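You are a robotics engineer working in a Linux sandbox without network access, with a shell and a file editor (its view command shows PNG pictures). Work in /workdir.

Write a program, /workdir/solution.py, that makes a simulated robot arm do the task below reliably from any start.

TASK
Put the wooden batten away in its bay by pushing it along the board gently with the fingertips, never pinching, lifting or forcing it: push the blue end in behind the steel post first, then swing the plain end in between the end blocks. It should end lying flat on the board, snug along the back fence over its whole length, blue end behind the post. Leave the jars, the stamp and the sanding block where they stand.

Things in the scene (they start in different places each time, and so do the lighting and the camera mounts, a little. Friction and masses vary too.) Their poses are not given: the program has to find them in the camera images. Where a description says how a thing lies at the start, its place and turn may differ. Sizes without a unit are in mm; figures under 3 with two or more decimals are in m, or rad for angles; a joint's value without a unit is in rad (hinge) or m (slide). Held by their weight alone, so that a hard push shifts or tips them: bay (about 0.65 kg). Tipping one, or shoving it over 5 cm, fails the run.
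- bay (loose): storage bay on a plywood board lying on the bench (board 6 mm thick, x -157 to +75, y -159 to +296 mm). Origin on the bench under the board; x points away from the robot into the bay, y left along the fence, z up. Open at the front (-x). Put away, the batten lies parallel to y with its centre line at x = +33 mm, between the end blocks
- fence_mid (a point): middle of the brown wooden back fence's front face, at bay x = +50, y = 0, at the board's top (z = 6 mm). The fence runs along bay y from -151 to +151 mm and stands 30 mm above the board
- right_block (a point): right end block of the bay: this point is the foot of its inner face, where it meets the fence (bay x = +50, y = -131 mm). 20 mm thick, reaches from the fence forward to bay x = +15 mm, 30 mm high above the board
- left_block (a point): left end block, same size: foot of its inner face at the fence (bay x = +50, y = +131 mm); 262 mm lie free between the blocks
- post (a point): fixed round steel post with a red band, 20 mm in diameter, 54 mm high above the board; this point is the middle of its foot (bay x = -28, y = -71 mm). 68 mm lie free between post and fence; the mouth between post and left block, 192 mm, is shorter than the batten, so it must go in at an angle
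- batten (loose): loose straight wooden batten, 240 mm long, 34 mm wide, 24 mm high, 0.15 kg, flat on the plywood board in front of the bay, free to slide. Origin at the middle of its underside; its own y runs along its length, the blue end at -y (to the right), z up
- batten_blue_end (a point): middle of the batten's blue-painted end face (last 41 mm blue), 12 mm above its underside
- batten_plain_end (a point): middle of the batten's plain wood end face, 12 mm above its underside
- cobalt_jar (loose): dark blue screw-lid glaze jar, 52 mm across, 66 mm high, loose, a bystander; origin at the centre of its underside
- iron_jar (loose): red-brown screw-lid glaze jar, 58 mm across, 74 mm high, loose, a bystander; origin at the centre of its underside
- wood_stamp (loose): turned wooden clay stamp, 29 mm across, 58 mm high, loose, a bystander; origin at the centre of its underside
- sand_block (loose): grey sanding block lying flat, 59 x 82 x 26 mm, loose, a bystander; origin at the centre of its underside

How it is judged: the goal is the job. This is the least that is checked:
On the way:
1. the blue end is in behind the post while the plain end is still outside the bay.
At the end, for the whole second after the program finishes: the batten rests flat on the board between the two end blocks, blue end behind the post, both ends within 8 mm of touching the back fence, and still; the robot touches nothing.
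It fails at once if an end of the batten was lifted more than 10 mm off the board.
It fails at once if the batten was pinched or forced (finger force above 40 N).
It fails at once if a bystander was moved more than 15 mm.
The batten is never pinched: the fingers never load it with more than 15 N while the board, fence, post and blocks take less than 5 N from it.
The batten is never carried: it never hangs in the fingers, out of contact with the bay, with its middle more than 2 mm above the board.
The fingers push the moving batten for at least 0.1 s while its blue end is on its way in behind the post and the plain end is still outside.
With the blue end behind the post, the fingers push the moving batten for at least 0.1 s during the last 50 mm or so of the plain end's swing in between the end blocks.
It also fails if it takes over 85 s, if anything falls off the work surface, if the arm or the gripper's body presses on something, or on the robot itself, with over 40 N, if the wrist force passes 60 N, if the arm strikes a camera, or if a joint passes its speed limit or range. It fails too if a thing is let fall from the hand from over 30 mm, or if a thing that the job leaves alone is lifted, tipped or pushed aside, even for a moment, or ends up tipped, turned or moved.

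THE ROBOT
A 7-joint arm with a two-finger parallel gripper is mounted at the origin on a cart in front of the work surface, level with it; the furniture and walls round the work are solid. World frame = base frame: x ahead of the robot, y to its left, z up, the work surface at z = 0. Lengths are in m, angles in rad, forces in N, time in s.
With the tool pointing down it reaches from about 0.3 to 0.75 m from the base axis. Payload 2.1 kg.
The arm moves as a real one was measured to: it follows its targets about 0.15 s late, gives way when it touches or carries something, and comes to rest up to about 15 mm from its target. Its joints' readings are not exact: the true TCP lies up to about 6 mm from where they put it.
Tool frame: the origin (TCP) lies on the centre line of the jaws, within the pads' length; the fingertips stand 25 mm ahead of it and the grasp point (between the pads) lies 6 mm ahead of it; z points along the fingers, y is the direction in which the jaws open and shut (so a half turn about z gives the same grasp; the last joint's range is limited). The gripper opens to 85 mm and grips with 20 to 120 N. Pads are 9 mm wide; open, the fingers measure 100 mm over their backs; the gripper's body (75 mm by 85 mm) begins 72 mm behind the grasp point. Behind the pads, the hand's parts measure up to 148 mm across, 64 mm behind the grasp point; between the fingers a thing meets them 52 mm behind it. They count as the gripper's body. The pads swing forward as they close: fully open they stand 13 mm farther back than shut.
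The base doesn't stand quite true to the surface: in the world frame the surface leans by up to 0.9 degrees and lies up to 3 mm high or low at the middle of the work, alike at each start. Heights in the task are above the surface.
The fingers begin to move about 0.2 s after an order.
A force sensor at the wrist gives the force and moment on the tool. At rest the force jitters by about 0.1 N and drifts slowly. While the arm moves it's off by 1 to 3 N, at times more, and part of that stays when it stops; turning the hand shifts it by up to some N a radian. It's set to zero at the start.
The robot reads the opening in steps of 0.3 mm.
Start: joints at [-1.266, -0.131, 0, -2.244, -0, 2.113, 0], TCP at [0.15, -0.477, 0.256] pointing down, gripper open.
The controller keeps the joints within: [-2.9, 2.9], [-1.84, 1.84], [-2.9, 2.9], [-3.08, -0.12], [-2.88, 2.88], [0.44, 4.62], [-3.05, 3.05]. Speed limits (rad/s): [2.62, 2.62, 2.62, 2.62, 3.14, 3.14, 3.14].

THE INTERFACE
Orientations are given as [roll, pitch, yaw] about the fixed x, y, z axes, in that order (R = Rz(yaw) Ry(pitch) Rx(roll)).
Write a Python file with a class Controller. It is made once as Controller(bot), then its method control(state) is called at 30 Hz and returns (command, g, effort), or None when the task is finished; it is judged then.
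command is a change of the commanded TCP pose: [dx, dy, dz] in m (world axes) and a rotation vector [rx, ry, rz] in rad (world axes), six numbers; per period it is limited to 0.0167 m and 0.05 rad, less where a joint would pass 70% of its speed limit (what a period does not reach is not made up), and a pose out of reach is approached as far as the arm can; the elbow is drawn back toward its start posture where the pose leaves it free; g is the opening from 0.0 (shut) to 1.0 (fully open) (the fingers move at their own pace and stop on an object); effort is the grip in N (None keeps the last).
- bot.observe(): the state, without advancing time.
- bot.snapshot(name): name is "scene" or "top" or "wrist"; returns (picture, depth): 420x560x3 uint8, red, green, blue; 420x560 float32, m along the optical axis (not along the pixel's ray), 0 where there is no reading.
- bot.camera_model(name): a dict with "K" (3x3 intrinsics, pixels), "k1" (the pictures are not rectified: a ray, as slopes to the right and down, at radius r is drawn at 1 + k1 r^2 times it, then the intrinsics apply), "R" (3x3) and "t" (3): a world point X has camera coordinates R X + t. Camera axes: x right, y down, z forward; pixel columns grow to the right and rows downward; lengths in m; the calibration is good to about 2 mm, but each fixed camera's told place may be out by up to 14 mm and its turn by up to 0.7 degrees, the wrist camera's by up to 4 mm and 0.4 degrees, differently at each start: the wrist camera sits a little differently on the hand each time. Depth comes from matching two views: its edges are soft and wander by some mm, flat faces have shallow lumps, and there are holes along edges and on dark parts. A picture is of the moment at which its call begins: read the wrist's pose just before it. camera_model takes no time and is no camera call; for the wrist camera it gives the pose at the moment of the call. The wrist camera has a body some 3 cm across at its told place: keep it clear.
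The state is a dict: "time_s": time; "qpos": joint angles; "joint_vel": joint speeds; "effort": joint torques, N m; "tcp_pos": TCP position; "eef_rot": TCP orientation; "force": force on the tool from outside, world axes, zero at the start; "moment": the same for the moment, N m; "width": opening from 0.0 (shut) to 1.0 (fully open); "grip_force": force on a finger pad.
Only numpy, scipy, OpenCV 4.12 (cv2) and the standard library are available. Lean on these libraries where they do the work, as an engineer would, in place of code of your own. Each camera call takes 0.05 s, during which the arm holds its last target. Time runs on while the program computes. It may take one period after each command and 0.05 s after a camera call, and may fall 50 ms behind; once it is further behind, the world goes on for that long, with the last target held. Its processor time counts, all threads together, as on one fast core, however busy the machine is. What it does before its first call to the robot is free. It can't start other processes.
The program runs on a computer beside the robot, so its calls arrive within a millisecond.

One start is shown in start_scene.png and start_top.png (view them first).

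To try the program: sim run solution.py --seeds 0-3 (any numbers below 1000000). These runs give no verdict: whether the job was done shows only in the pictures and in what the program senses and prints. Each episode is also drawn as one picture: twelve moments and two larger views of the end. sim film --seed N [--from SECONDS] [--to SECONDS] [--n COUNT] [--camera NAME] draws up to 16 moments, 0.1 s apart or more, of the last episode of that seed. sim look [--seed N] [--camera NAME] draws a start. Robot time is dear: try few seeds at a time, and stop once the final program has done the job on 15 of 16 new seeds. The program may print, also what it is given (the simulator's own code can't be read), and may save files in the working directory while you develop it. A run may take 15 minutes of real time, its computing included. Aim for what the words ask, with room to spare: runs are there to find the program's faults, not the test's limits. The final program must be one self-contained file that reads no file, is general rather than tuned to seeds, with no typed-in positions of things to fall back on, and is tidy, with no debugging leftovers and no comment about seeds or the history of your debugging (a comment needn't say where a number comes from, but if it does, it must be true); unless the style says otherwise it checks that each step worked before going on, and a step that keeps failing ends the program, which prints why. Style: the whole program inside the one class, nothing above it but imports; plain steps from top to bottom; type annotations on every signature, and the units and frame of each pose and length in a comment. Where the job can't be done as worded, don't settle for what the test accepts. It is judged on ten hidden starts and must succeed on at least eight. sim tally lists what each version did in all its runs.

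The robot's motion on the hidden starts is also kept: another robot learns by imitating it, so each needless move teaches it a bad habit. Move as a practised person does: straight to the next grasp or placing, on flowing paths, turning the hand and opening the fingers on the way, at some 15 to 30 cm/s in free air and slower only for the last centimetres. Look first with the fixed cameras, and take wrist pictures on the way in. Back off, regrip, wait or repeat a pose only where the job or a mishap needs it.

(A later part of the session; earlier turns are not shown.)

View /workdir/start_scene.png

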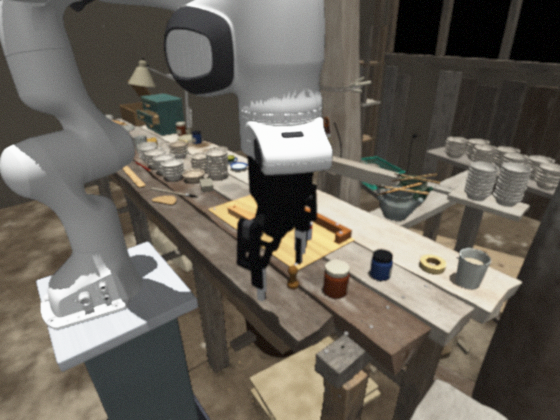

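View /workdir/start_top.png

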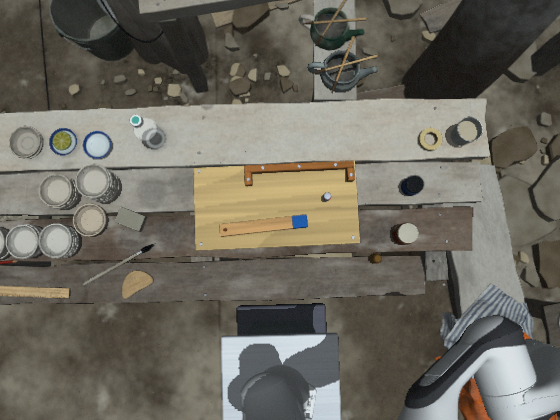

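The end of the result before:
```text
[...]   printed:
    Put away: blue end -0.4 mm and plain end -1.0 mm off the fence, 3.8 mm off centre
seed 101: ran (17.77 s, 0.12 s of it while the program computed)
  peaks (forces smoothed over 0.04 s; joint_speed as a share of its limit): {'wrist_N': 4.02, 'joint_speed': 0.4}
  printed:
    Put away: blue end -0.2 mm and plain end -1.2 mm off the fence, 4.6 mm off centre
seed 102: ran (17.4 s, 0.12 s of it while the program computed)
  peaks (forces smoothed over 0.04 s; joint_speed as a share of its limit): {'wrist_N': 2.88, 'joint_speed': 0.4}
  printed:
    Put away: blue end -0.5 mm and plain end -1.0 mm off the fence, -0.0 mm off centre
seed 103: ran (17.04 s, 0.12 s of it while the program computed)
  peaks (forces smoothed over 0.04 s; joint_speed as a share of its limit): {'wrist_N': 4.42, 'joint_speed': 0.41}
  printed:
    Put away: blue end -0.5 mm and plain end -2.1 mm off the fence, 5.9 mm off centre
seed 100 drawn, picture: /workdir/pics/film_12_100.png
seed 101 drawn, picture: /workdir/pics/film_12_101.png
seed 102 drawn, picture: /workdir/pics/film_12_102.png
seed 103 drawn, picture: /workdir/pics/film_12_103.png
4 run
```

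```bash
cd /workdir; cat > ends.py <<'E'
import cv2,glob,sys,numpy as np
ims=[cv2.imread(sorted(glob.glob(f'pics/film_*_{s}.png'))[-1])[675:] for s in sys.argv[1:]]
cv2.imwrite('m.png',np.vstack([np.hstack(ims[i:i+2]) for i in range(0,len(ims),2)]))
E
python3 ends.py 100 101 102 103; sim film --seed 103 --from 3.5 --to 15.5 --n 16 --camera wrist
```

View /workdir/m.png

```text
picture: /workdir/pics/part_1_103.png
```

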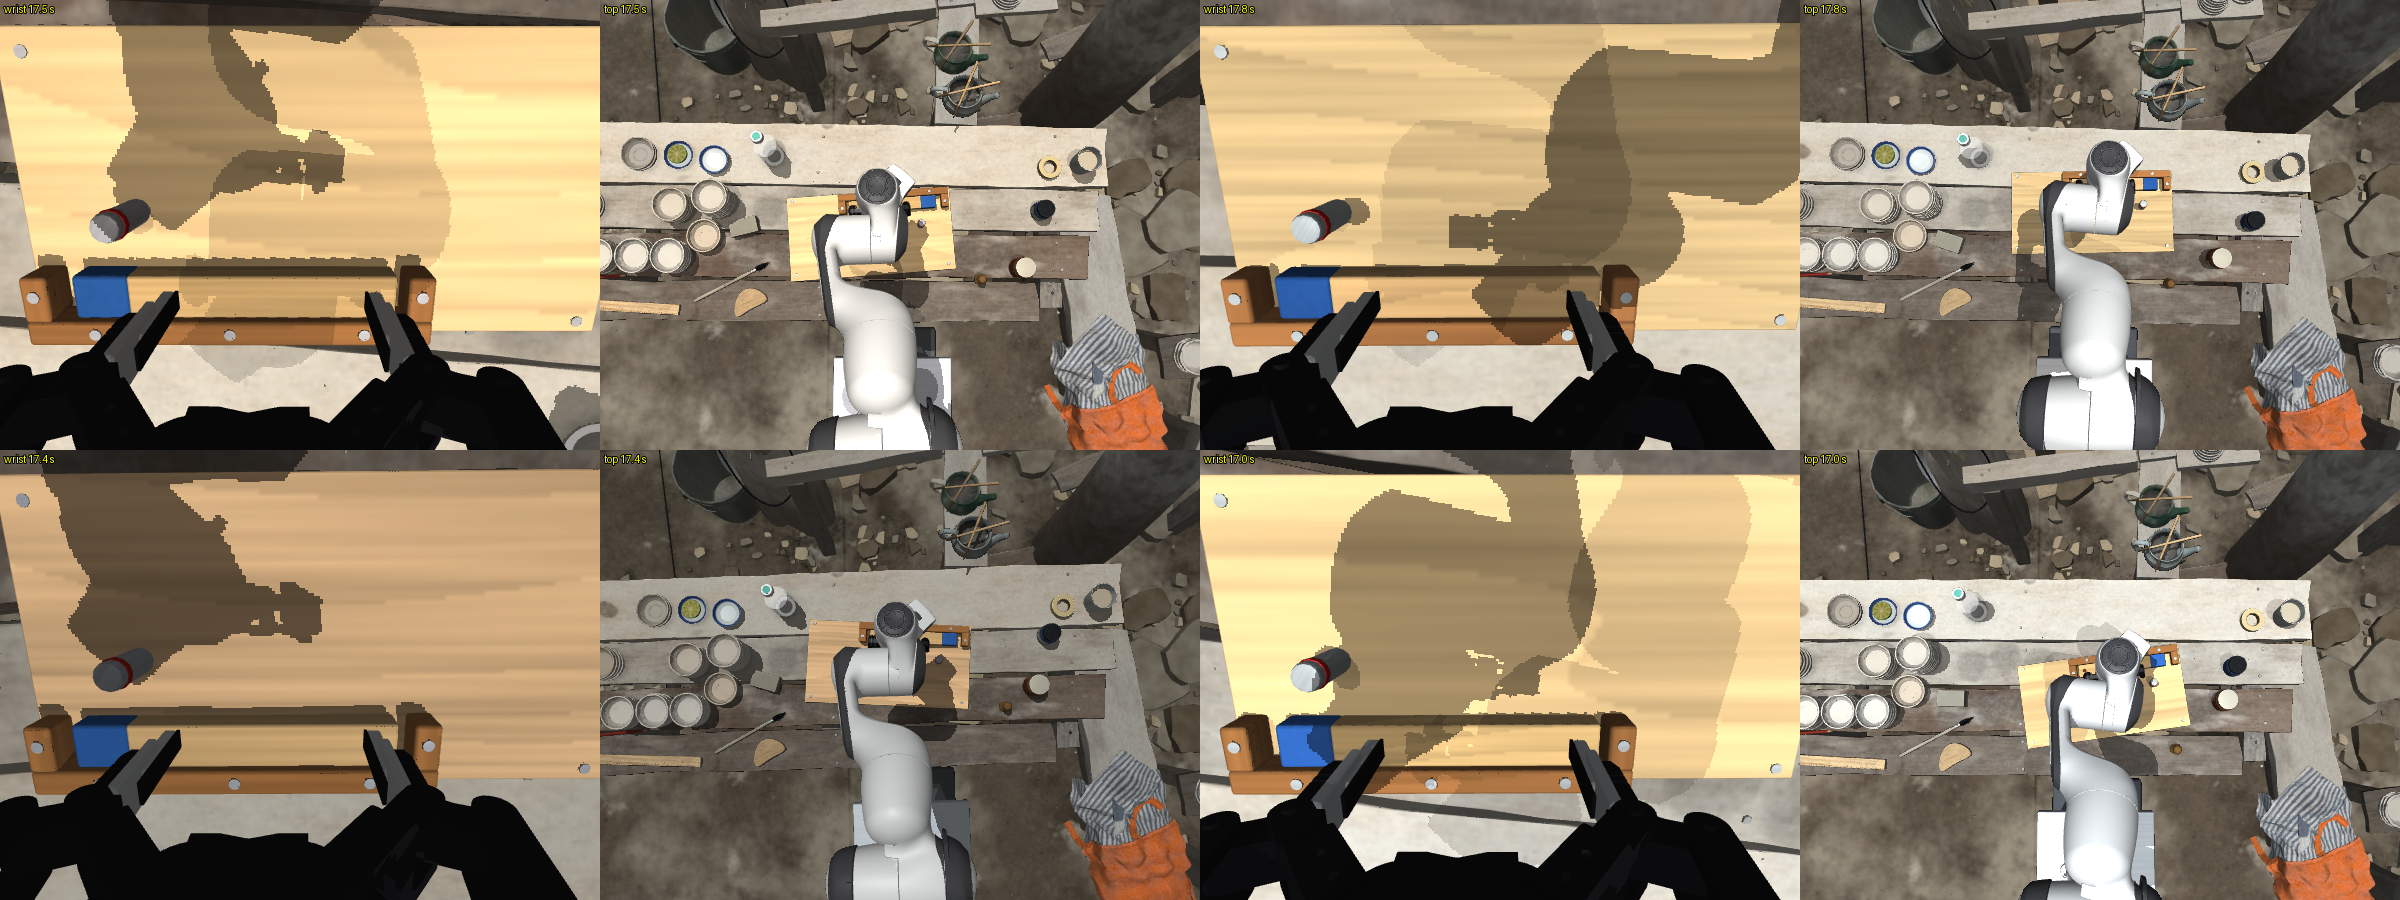

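View /workdir/pics/part_1_103.png

```bash
cd /workdir; sim run solution.py --seeds 104-109 | grep -v drawn; python3 ends.py 104 105 106 107 108 109
```

View /workdir/m.png

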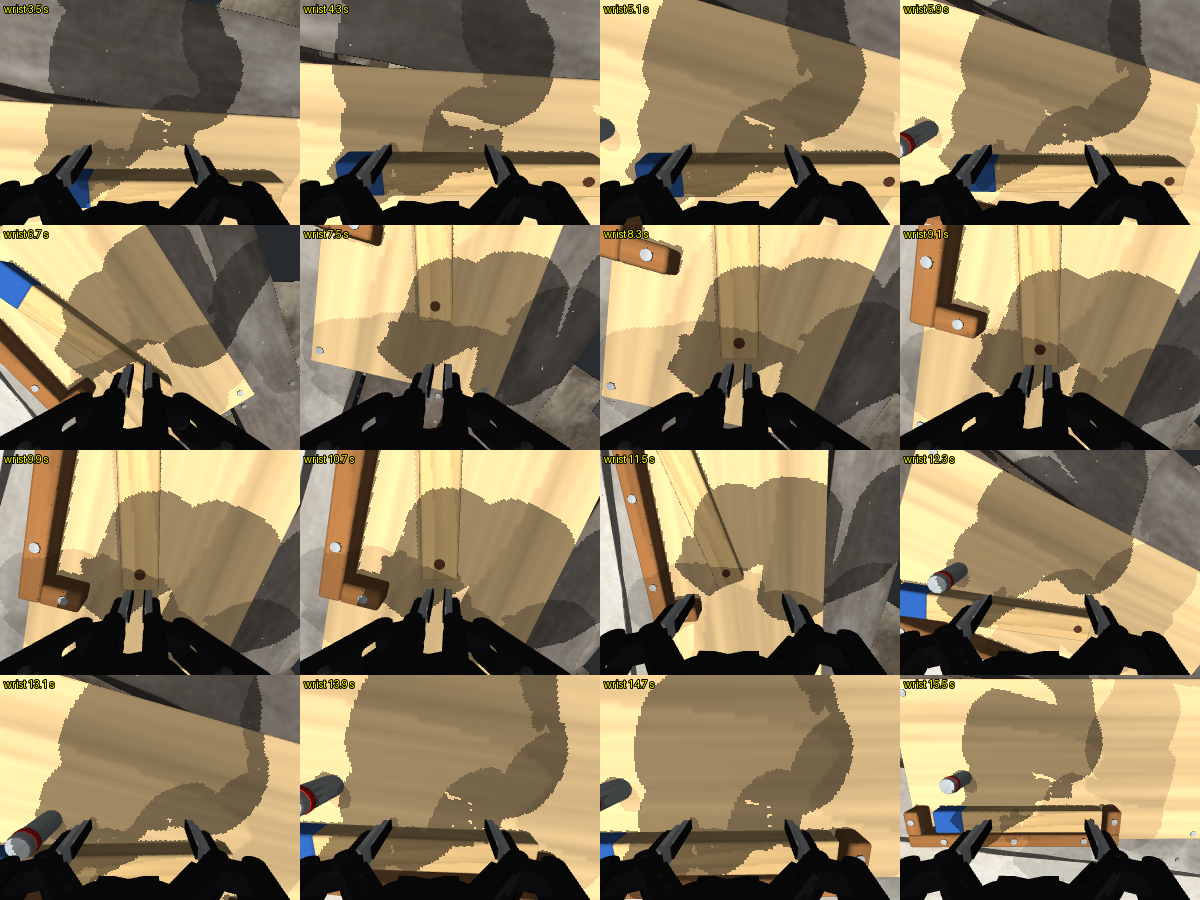

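```text
seed 104: ran (17.94 s, 0.09 s of it while the program computed)
  peaks (forces smoothed over 0.04 s; joint_speed as a share of its limit): {'wrist_N': 3.87, 'joint_speed': 0.41}
  printed:
    Put away: blue end -1.4 mm and plain end -0.6 mm off the fence, 1.9 mm off centre
seed 105: ran (17.82 s, 0.1 s of it while the program computed)
  peaks (forces smoothed over 0.04 s; joint_speed as a share of its limit): {'wrist_N': 3.8, 'joint_speed': 0.41}
  printed:
    Put away: blue end -0.8 mm and plain end -1.0 mm off the fence, 3.1 mm off centre
seed 106: ran (17.22 s, 0.11 s of it while the program computed)
  peaks (forces smoothed over 0.04 s; joint_speed as a share of its limit): {'wrist_N': 3.58, 'joint_speed': 0.41}
  printed:
    Put away: blue end -0.6 mm and plain end -1.7 mm off the fence, 0.8 mm off centre
seed 107: ran (17.08 s, 0.1 s of it while the program computed)
  peaks (forces smoothed over 0.04 s; joint_speed as a share of its limit): {'wrist_N': 3.67, 'joint_speed': 0.4}
  printed:
    Put away: blue end -0.4 mm and plain end -1.3 mm off the fence, 2.8 mm off centre
seed 108: ran (16.95 s)
  peaks (forces smoothed over 0.04 s; joint_speed as a share of its limit): {'wrist_N': 3.52, 'joint_speed': 0.4}
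  printed:
    Put away: blue end -0.4 mm and plain end -1.5 mm off the fence, 3.4 mm off centre
seed 109: ran (16.95 s)
  peaks (forces smoothed over 0.04 s; joint_speed as a share of its limit): {'wrist_N': 3.4, 'joint_speed': 0.4}
  printed:
    Put away: blue end -0.9 mm and plain end -1.0 mm off the fence, 2.9 mm off centre
6 run
```

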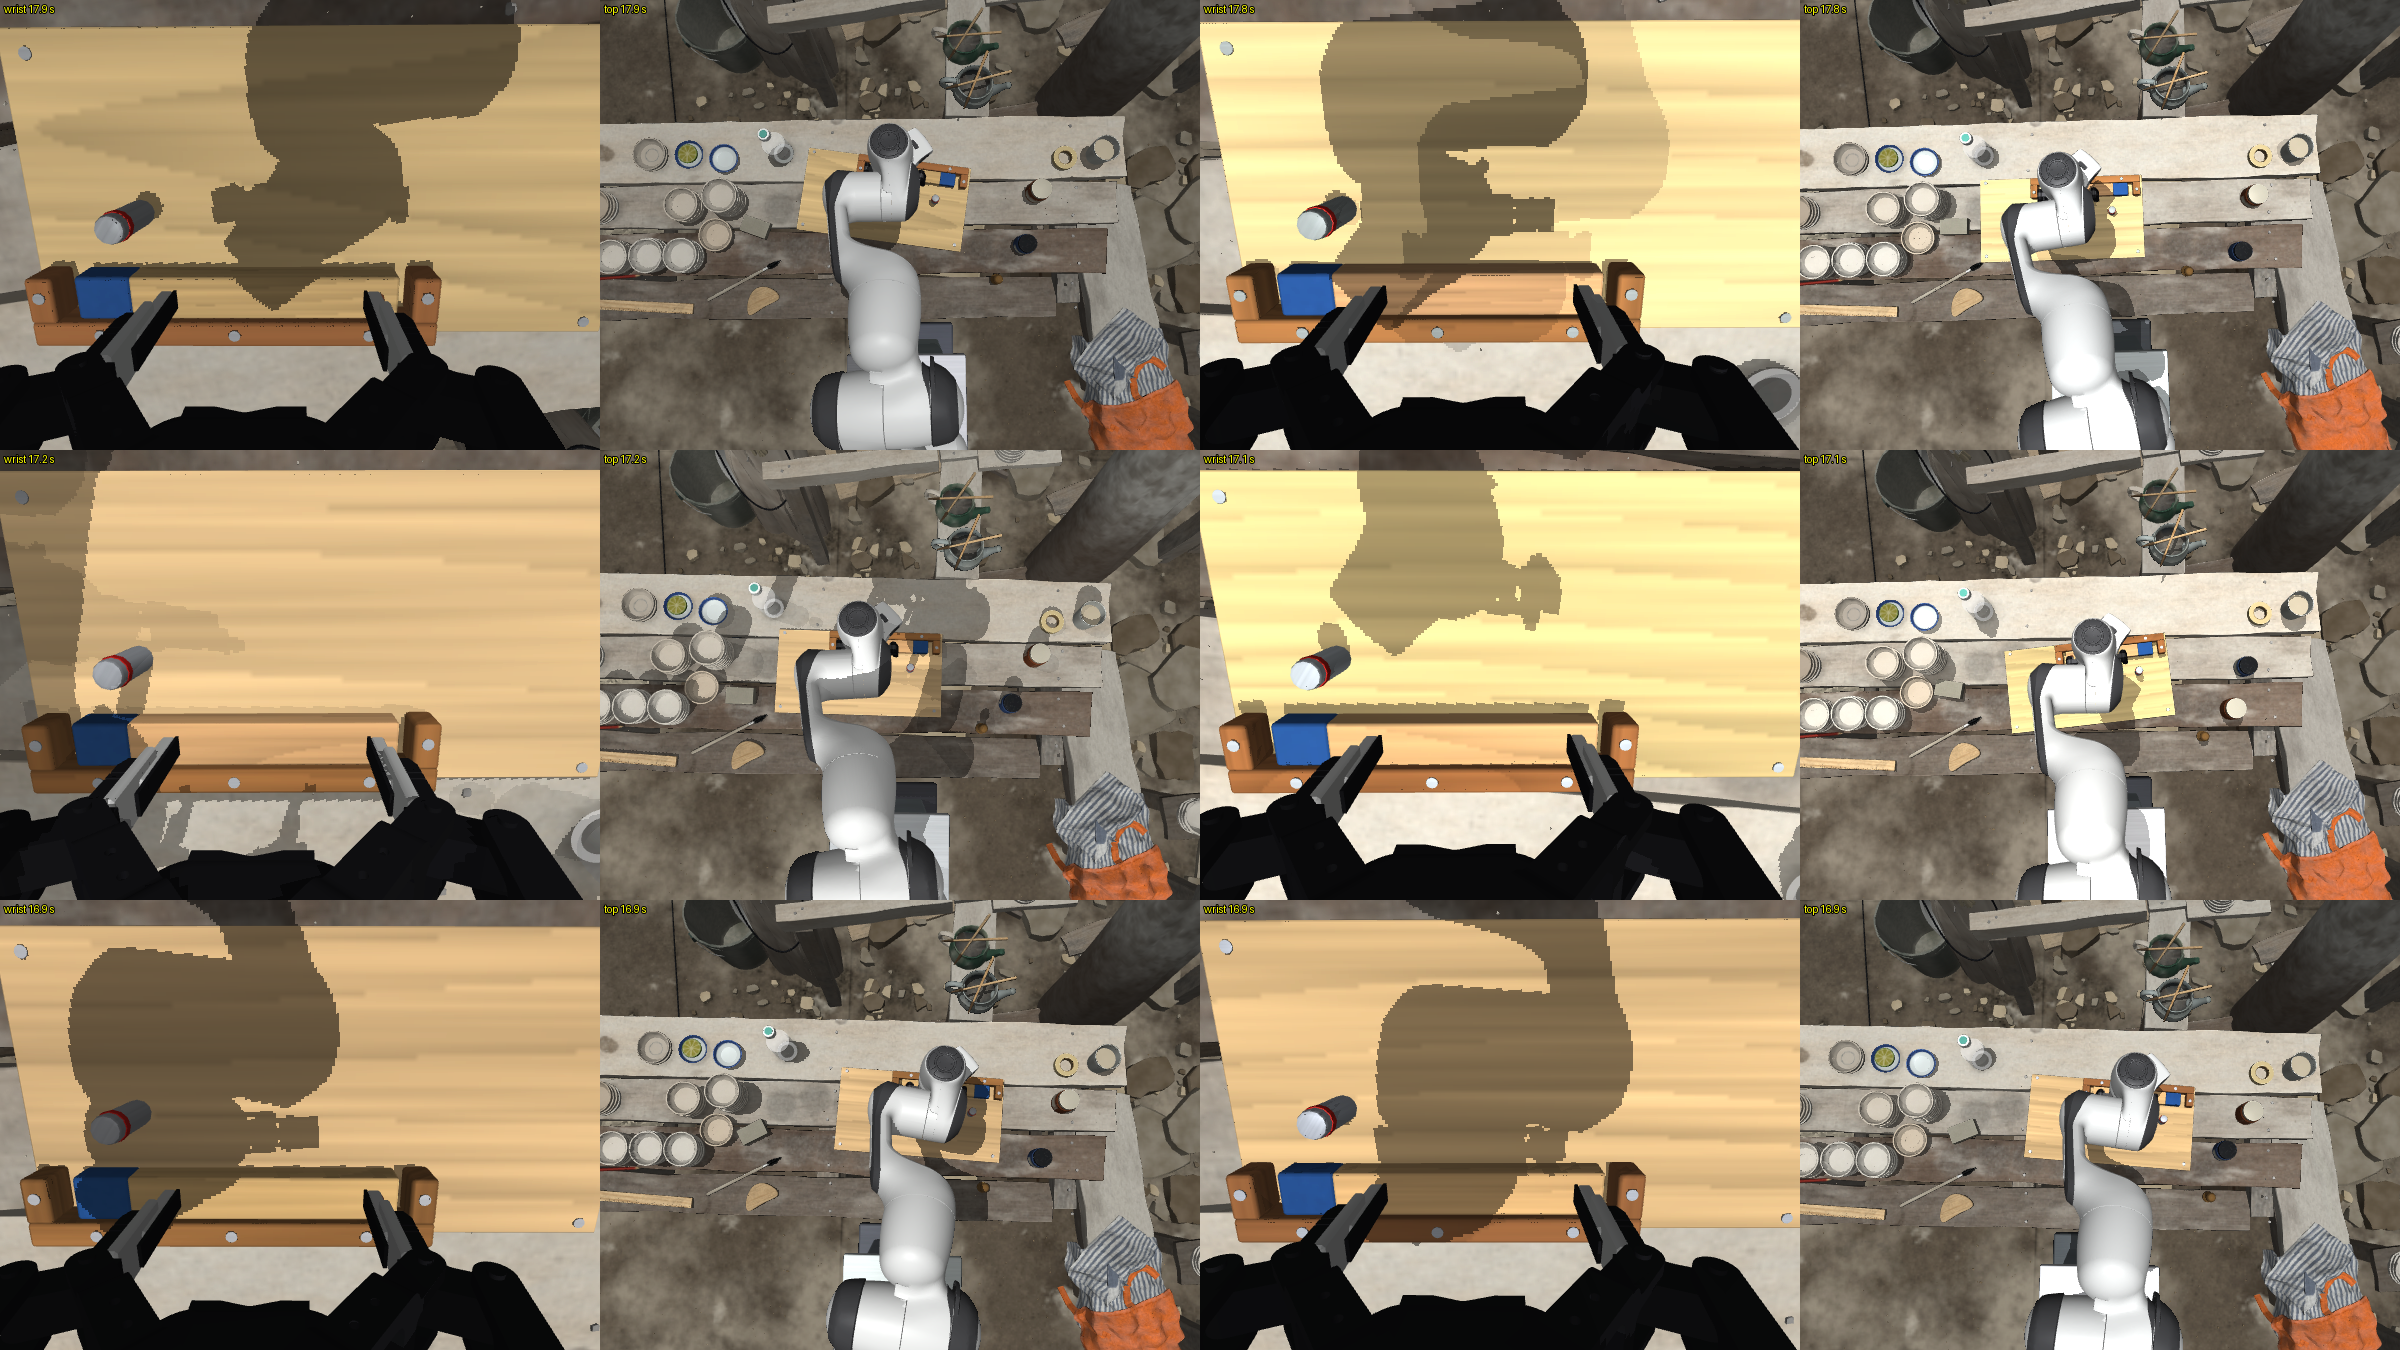

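```bash
cd /workdir; sim run solution.py --seeds 110-115 | grep -v drawn; python3 ends.py 110 111 112 113 114 115; sim tally; python3 - <<'E'
import ast
t=ast.parse(open('solution.py').read()); print([type(n).__name__ for n in t.body])
print([f.name for f in ast.walk(t) if isinstance(f,ast.FunctionDef) and (f.returns is None or any(a.annotation is None and a.arg!='self' for a in f.args.args))])
E
```

View /workdir/m.png

```text
seed 110: ran (17.77 s, 0.26 s of it while the program computed)
  peaks (forces smoothed over 0.04 s; joint_speed as a share of its limit): {'wrist_N': 4.11, 'joint_speed': 0.4}
  printed:
    Put away: blue end -0.6 mm and plain end -1.9 mm off the fence, 5.0 mm off centre
seed 111: ran (17.67 s, 0.18 s of it while the program computed)
  peaks (forces smoothed over 0.04 s; joint_speed as a share of its limit): {'wrist_N': 3.71, 'joint_speed': 0.4}
  printed:
    Put away: blue end -1.3 mm and plain end -0.8 mm off the fence, 3.0 mm off centre
seed 112: ran (17.67 s, 0.25 s of it while the program computed)
  peaks (forces smoothed over 0.04 s; joint_speed as a share of its limit): {'wrist_N': 3.76, 'joint_speed': 0.4}
  printed:
    Put away: blue end -0.6 mm and plain end -1.4 mm off the fence, 5.5 mm off centre
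seed 113: ran (18.09 s, 0.17 s of it while the program computed)
  peaks (forces smoothed over 0.04 s; joint_speed as a share of its limit): {'wrist_N': 3.66, 'joint_speed': 0.4}
  printed:
    Put away: blue end -0.0 mm and plain end -2.2 mm off the fence, 5.2 mm off centre
seed 114: ran (17.19 s, 0.07 s of it while the program computed)
  peaks (forces smoothed over 0.04 s; joint_speed as a share of its limit): {'wrist_N': 3.85, 'joint_speed': 0.39}
  printed:
    Put away: blue end -0.6 mm and plain end -1.4 mm off the fence, 5.4 mm off centre
seed 115: ran (17.42 s, 0.07 s of it while the program computed)
  peaks (forces smoothed over 0.04 s; joint_speed as a share of its limit): {'wrist_N': 2.58, 'joint_speed': 0.4}
  printed:
    Put away: blue end -0.2 mm and plain end -1.8 mm off the fence, 5.6 mm off centre
6 run
version 1, probe.py: 1 runs, on seeds 6; peak wrist force 1 N, highest fall 0 mm, largest shift of a thing to be left alone 0 mm
version 2, dev.py: 1 runs, on seeds 1; peak wrist force 3 N, highest fall 0 mm, largest shift of a thing to be left alone 0 mm
version 3, dev.py: 1 runs, on seeds 2; peak wrist force 5 N, highest fall 0 mm, largest shift of a thing to be left alone 0 mm
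version 4, dev.py: 2 runs, on seeds 3-4; peak wrist force 5 N, highest fall 0 mm, largest shift of a thing to be left alone 0 mm
version 5, fault.py: 1 runs, on seeds 11; peak wrist force 5 N, highest fall 0 mm, largest shift of a thing to be left alone 0 mm
version 6, fault.py: 1 runs, on seeds 21; peak wrist force 3 N, highest fall 0 mm, largest shift of a thing to be left alone 0 mm
version 7, dev.py: 1 runs, on seeds 21; peak wrist force 4 N, highest fall 0 mm, largest shift of a thing to be left alone 0 mm
version 8, solution.py as it stands: 16 runs, on seeds 100-115; peak wrist force 4 N, highest fall 0 mm, largest shift of a thing to be left alone 0 mm
['ImportFrom', 'Import', 'Import', 'ImportFrom', 'ImportFrom', 'ImportFrom', 'ClassDef']
[]
```

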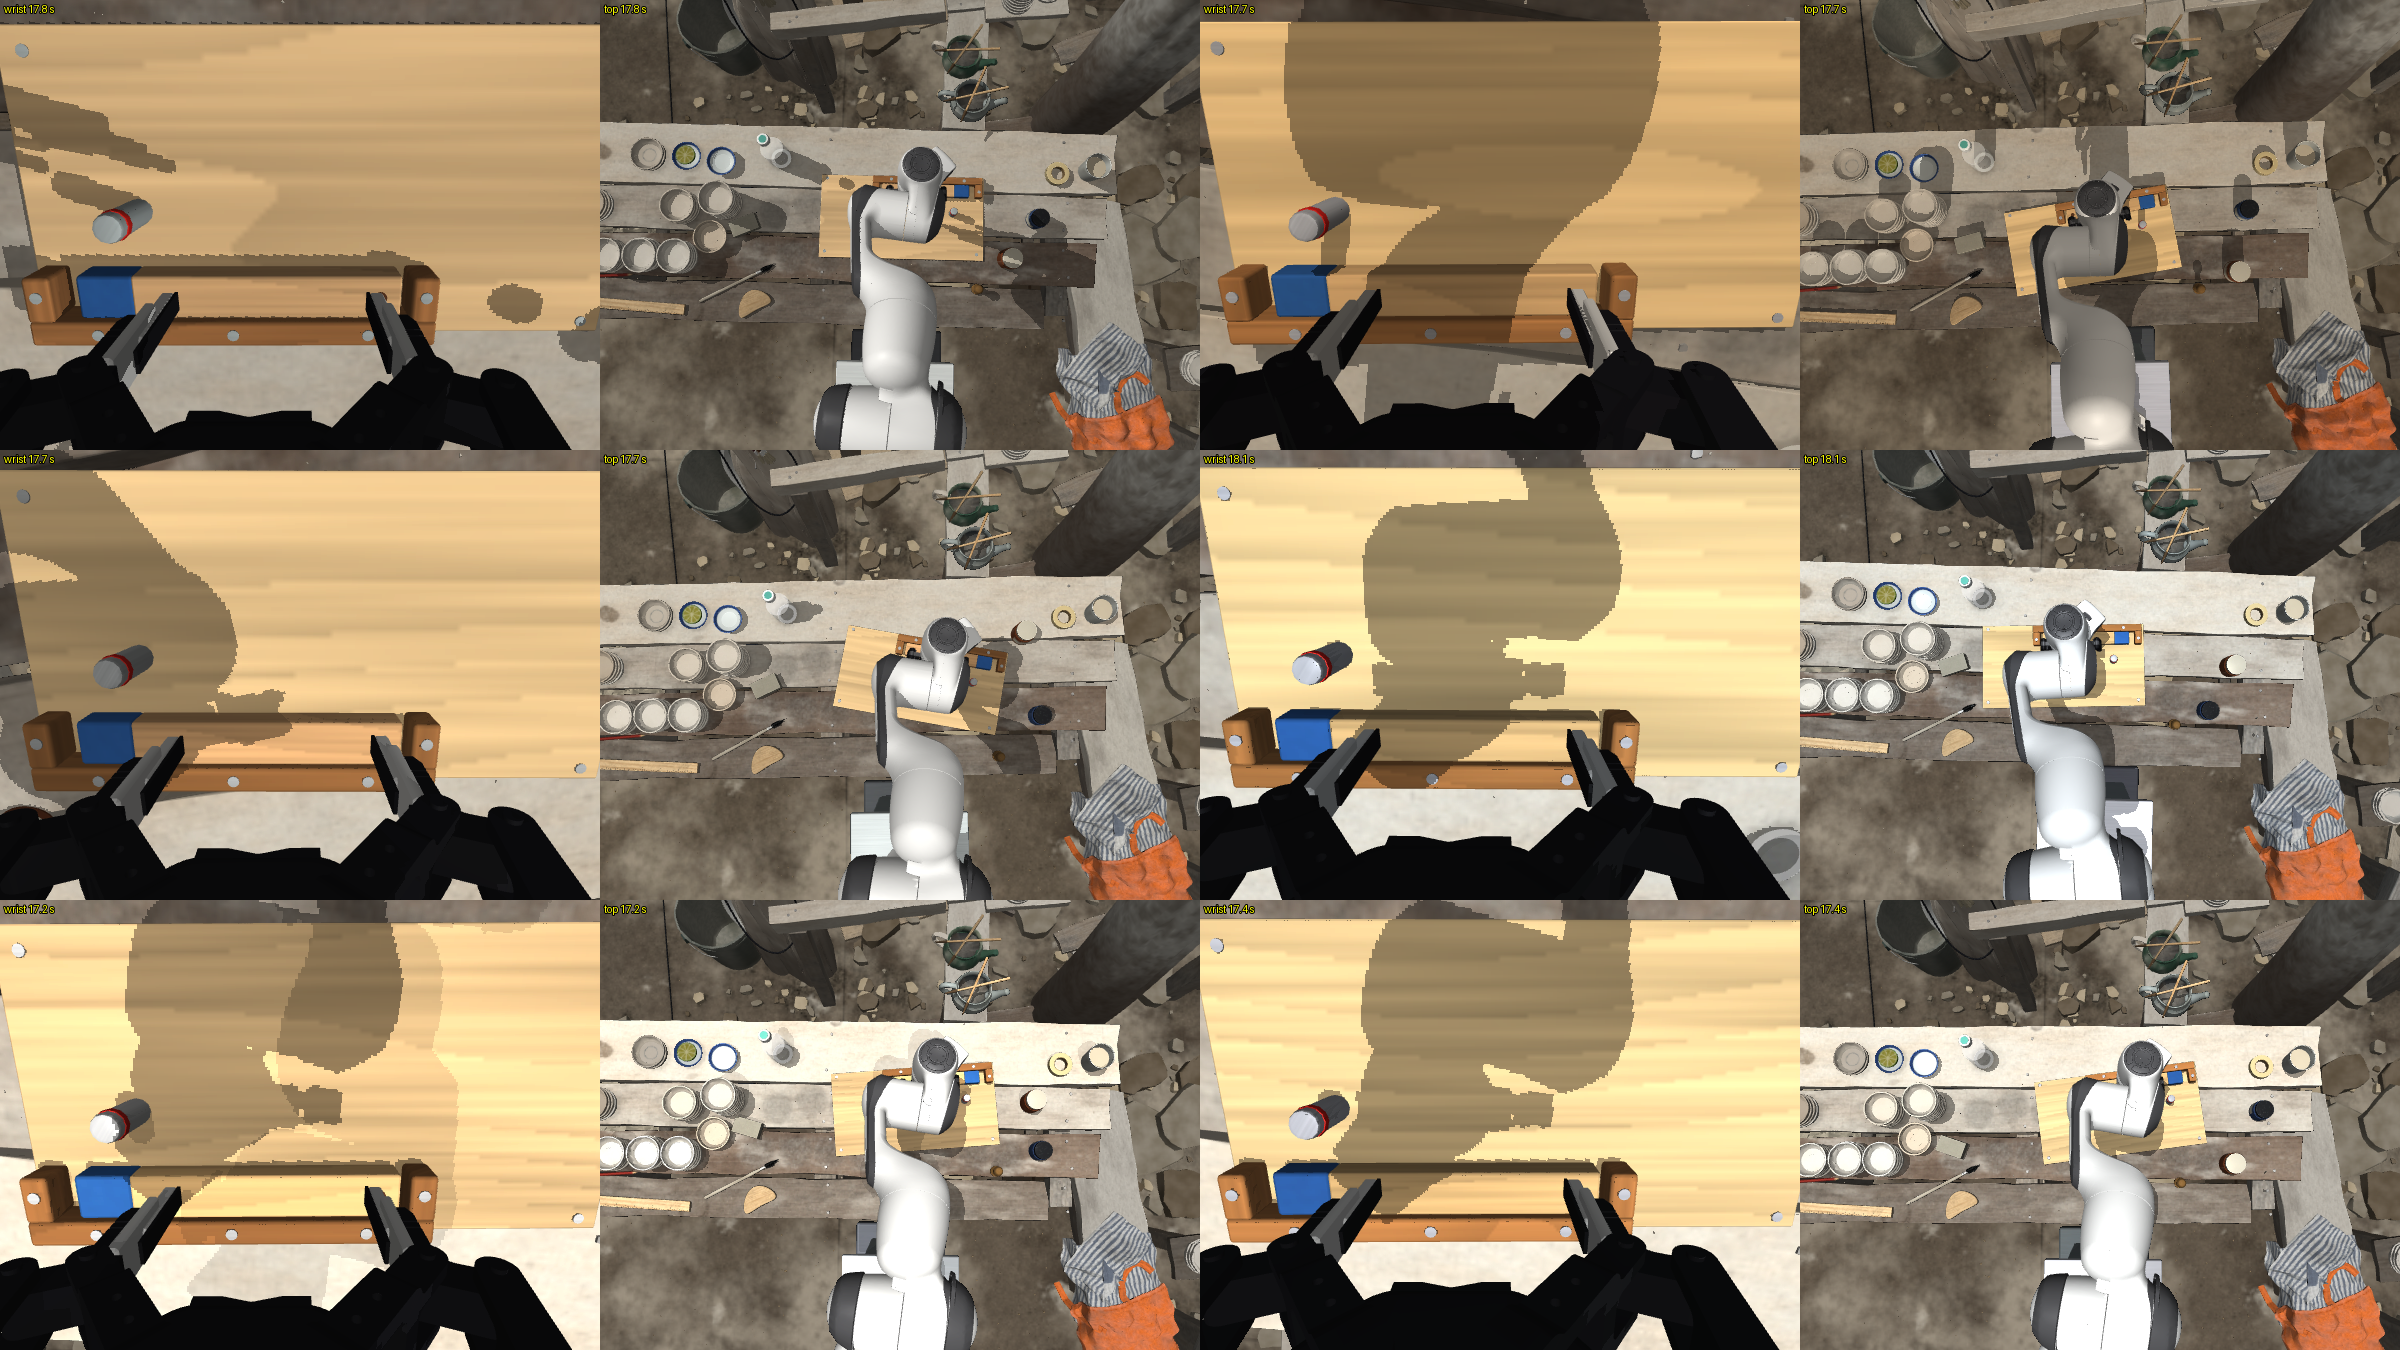

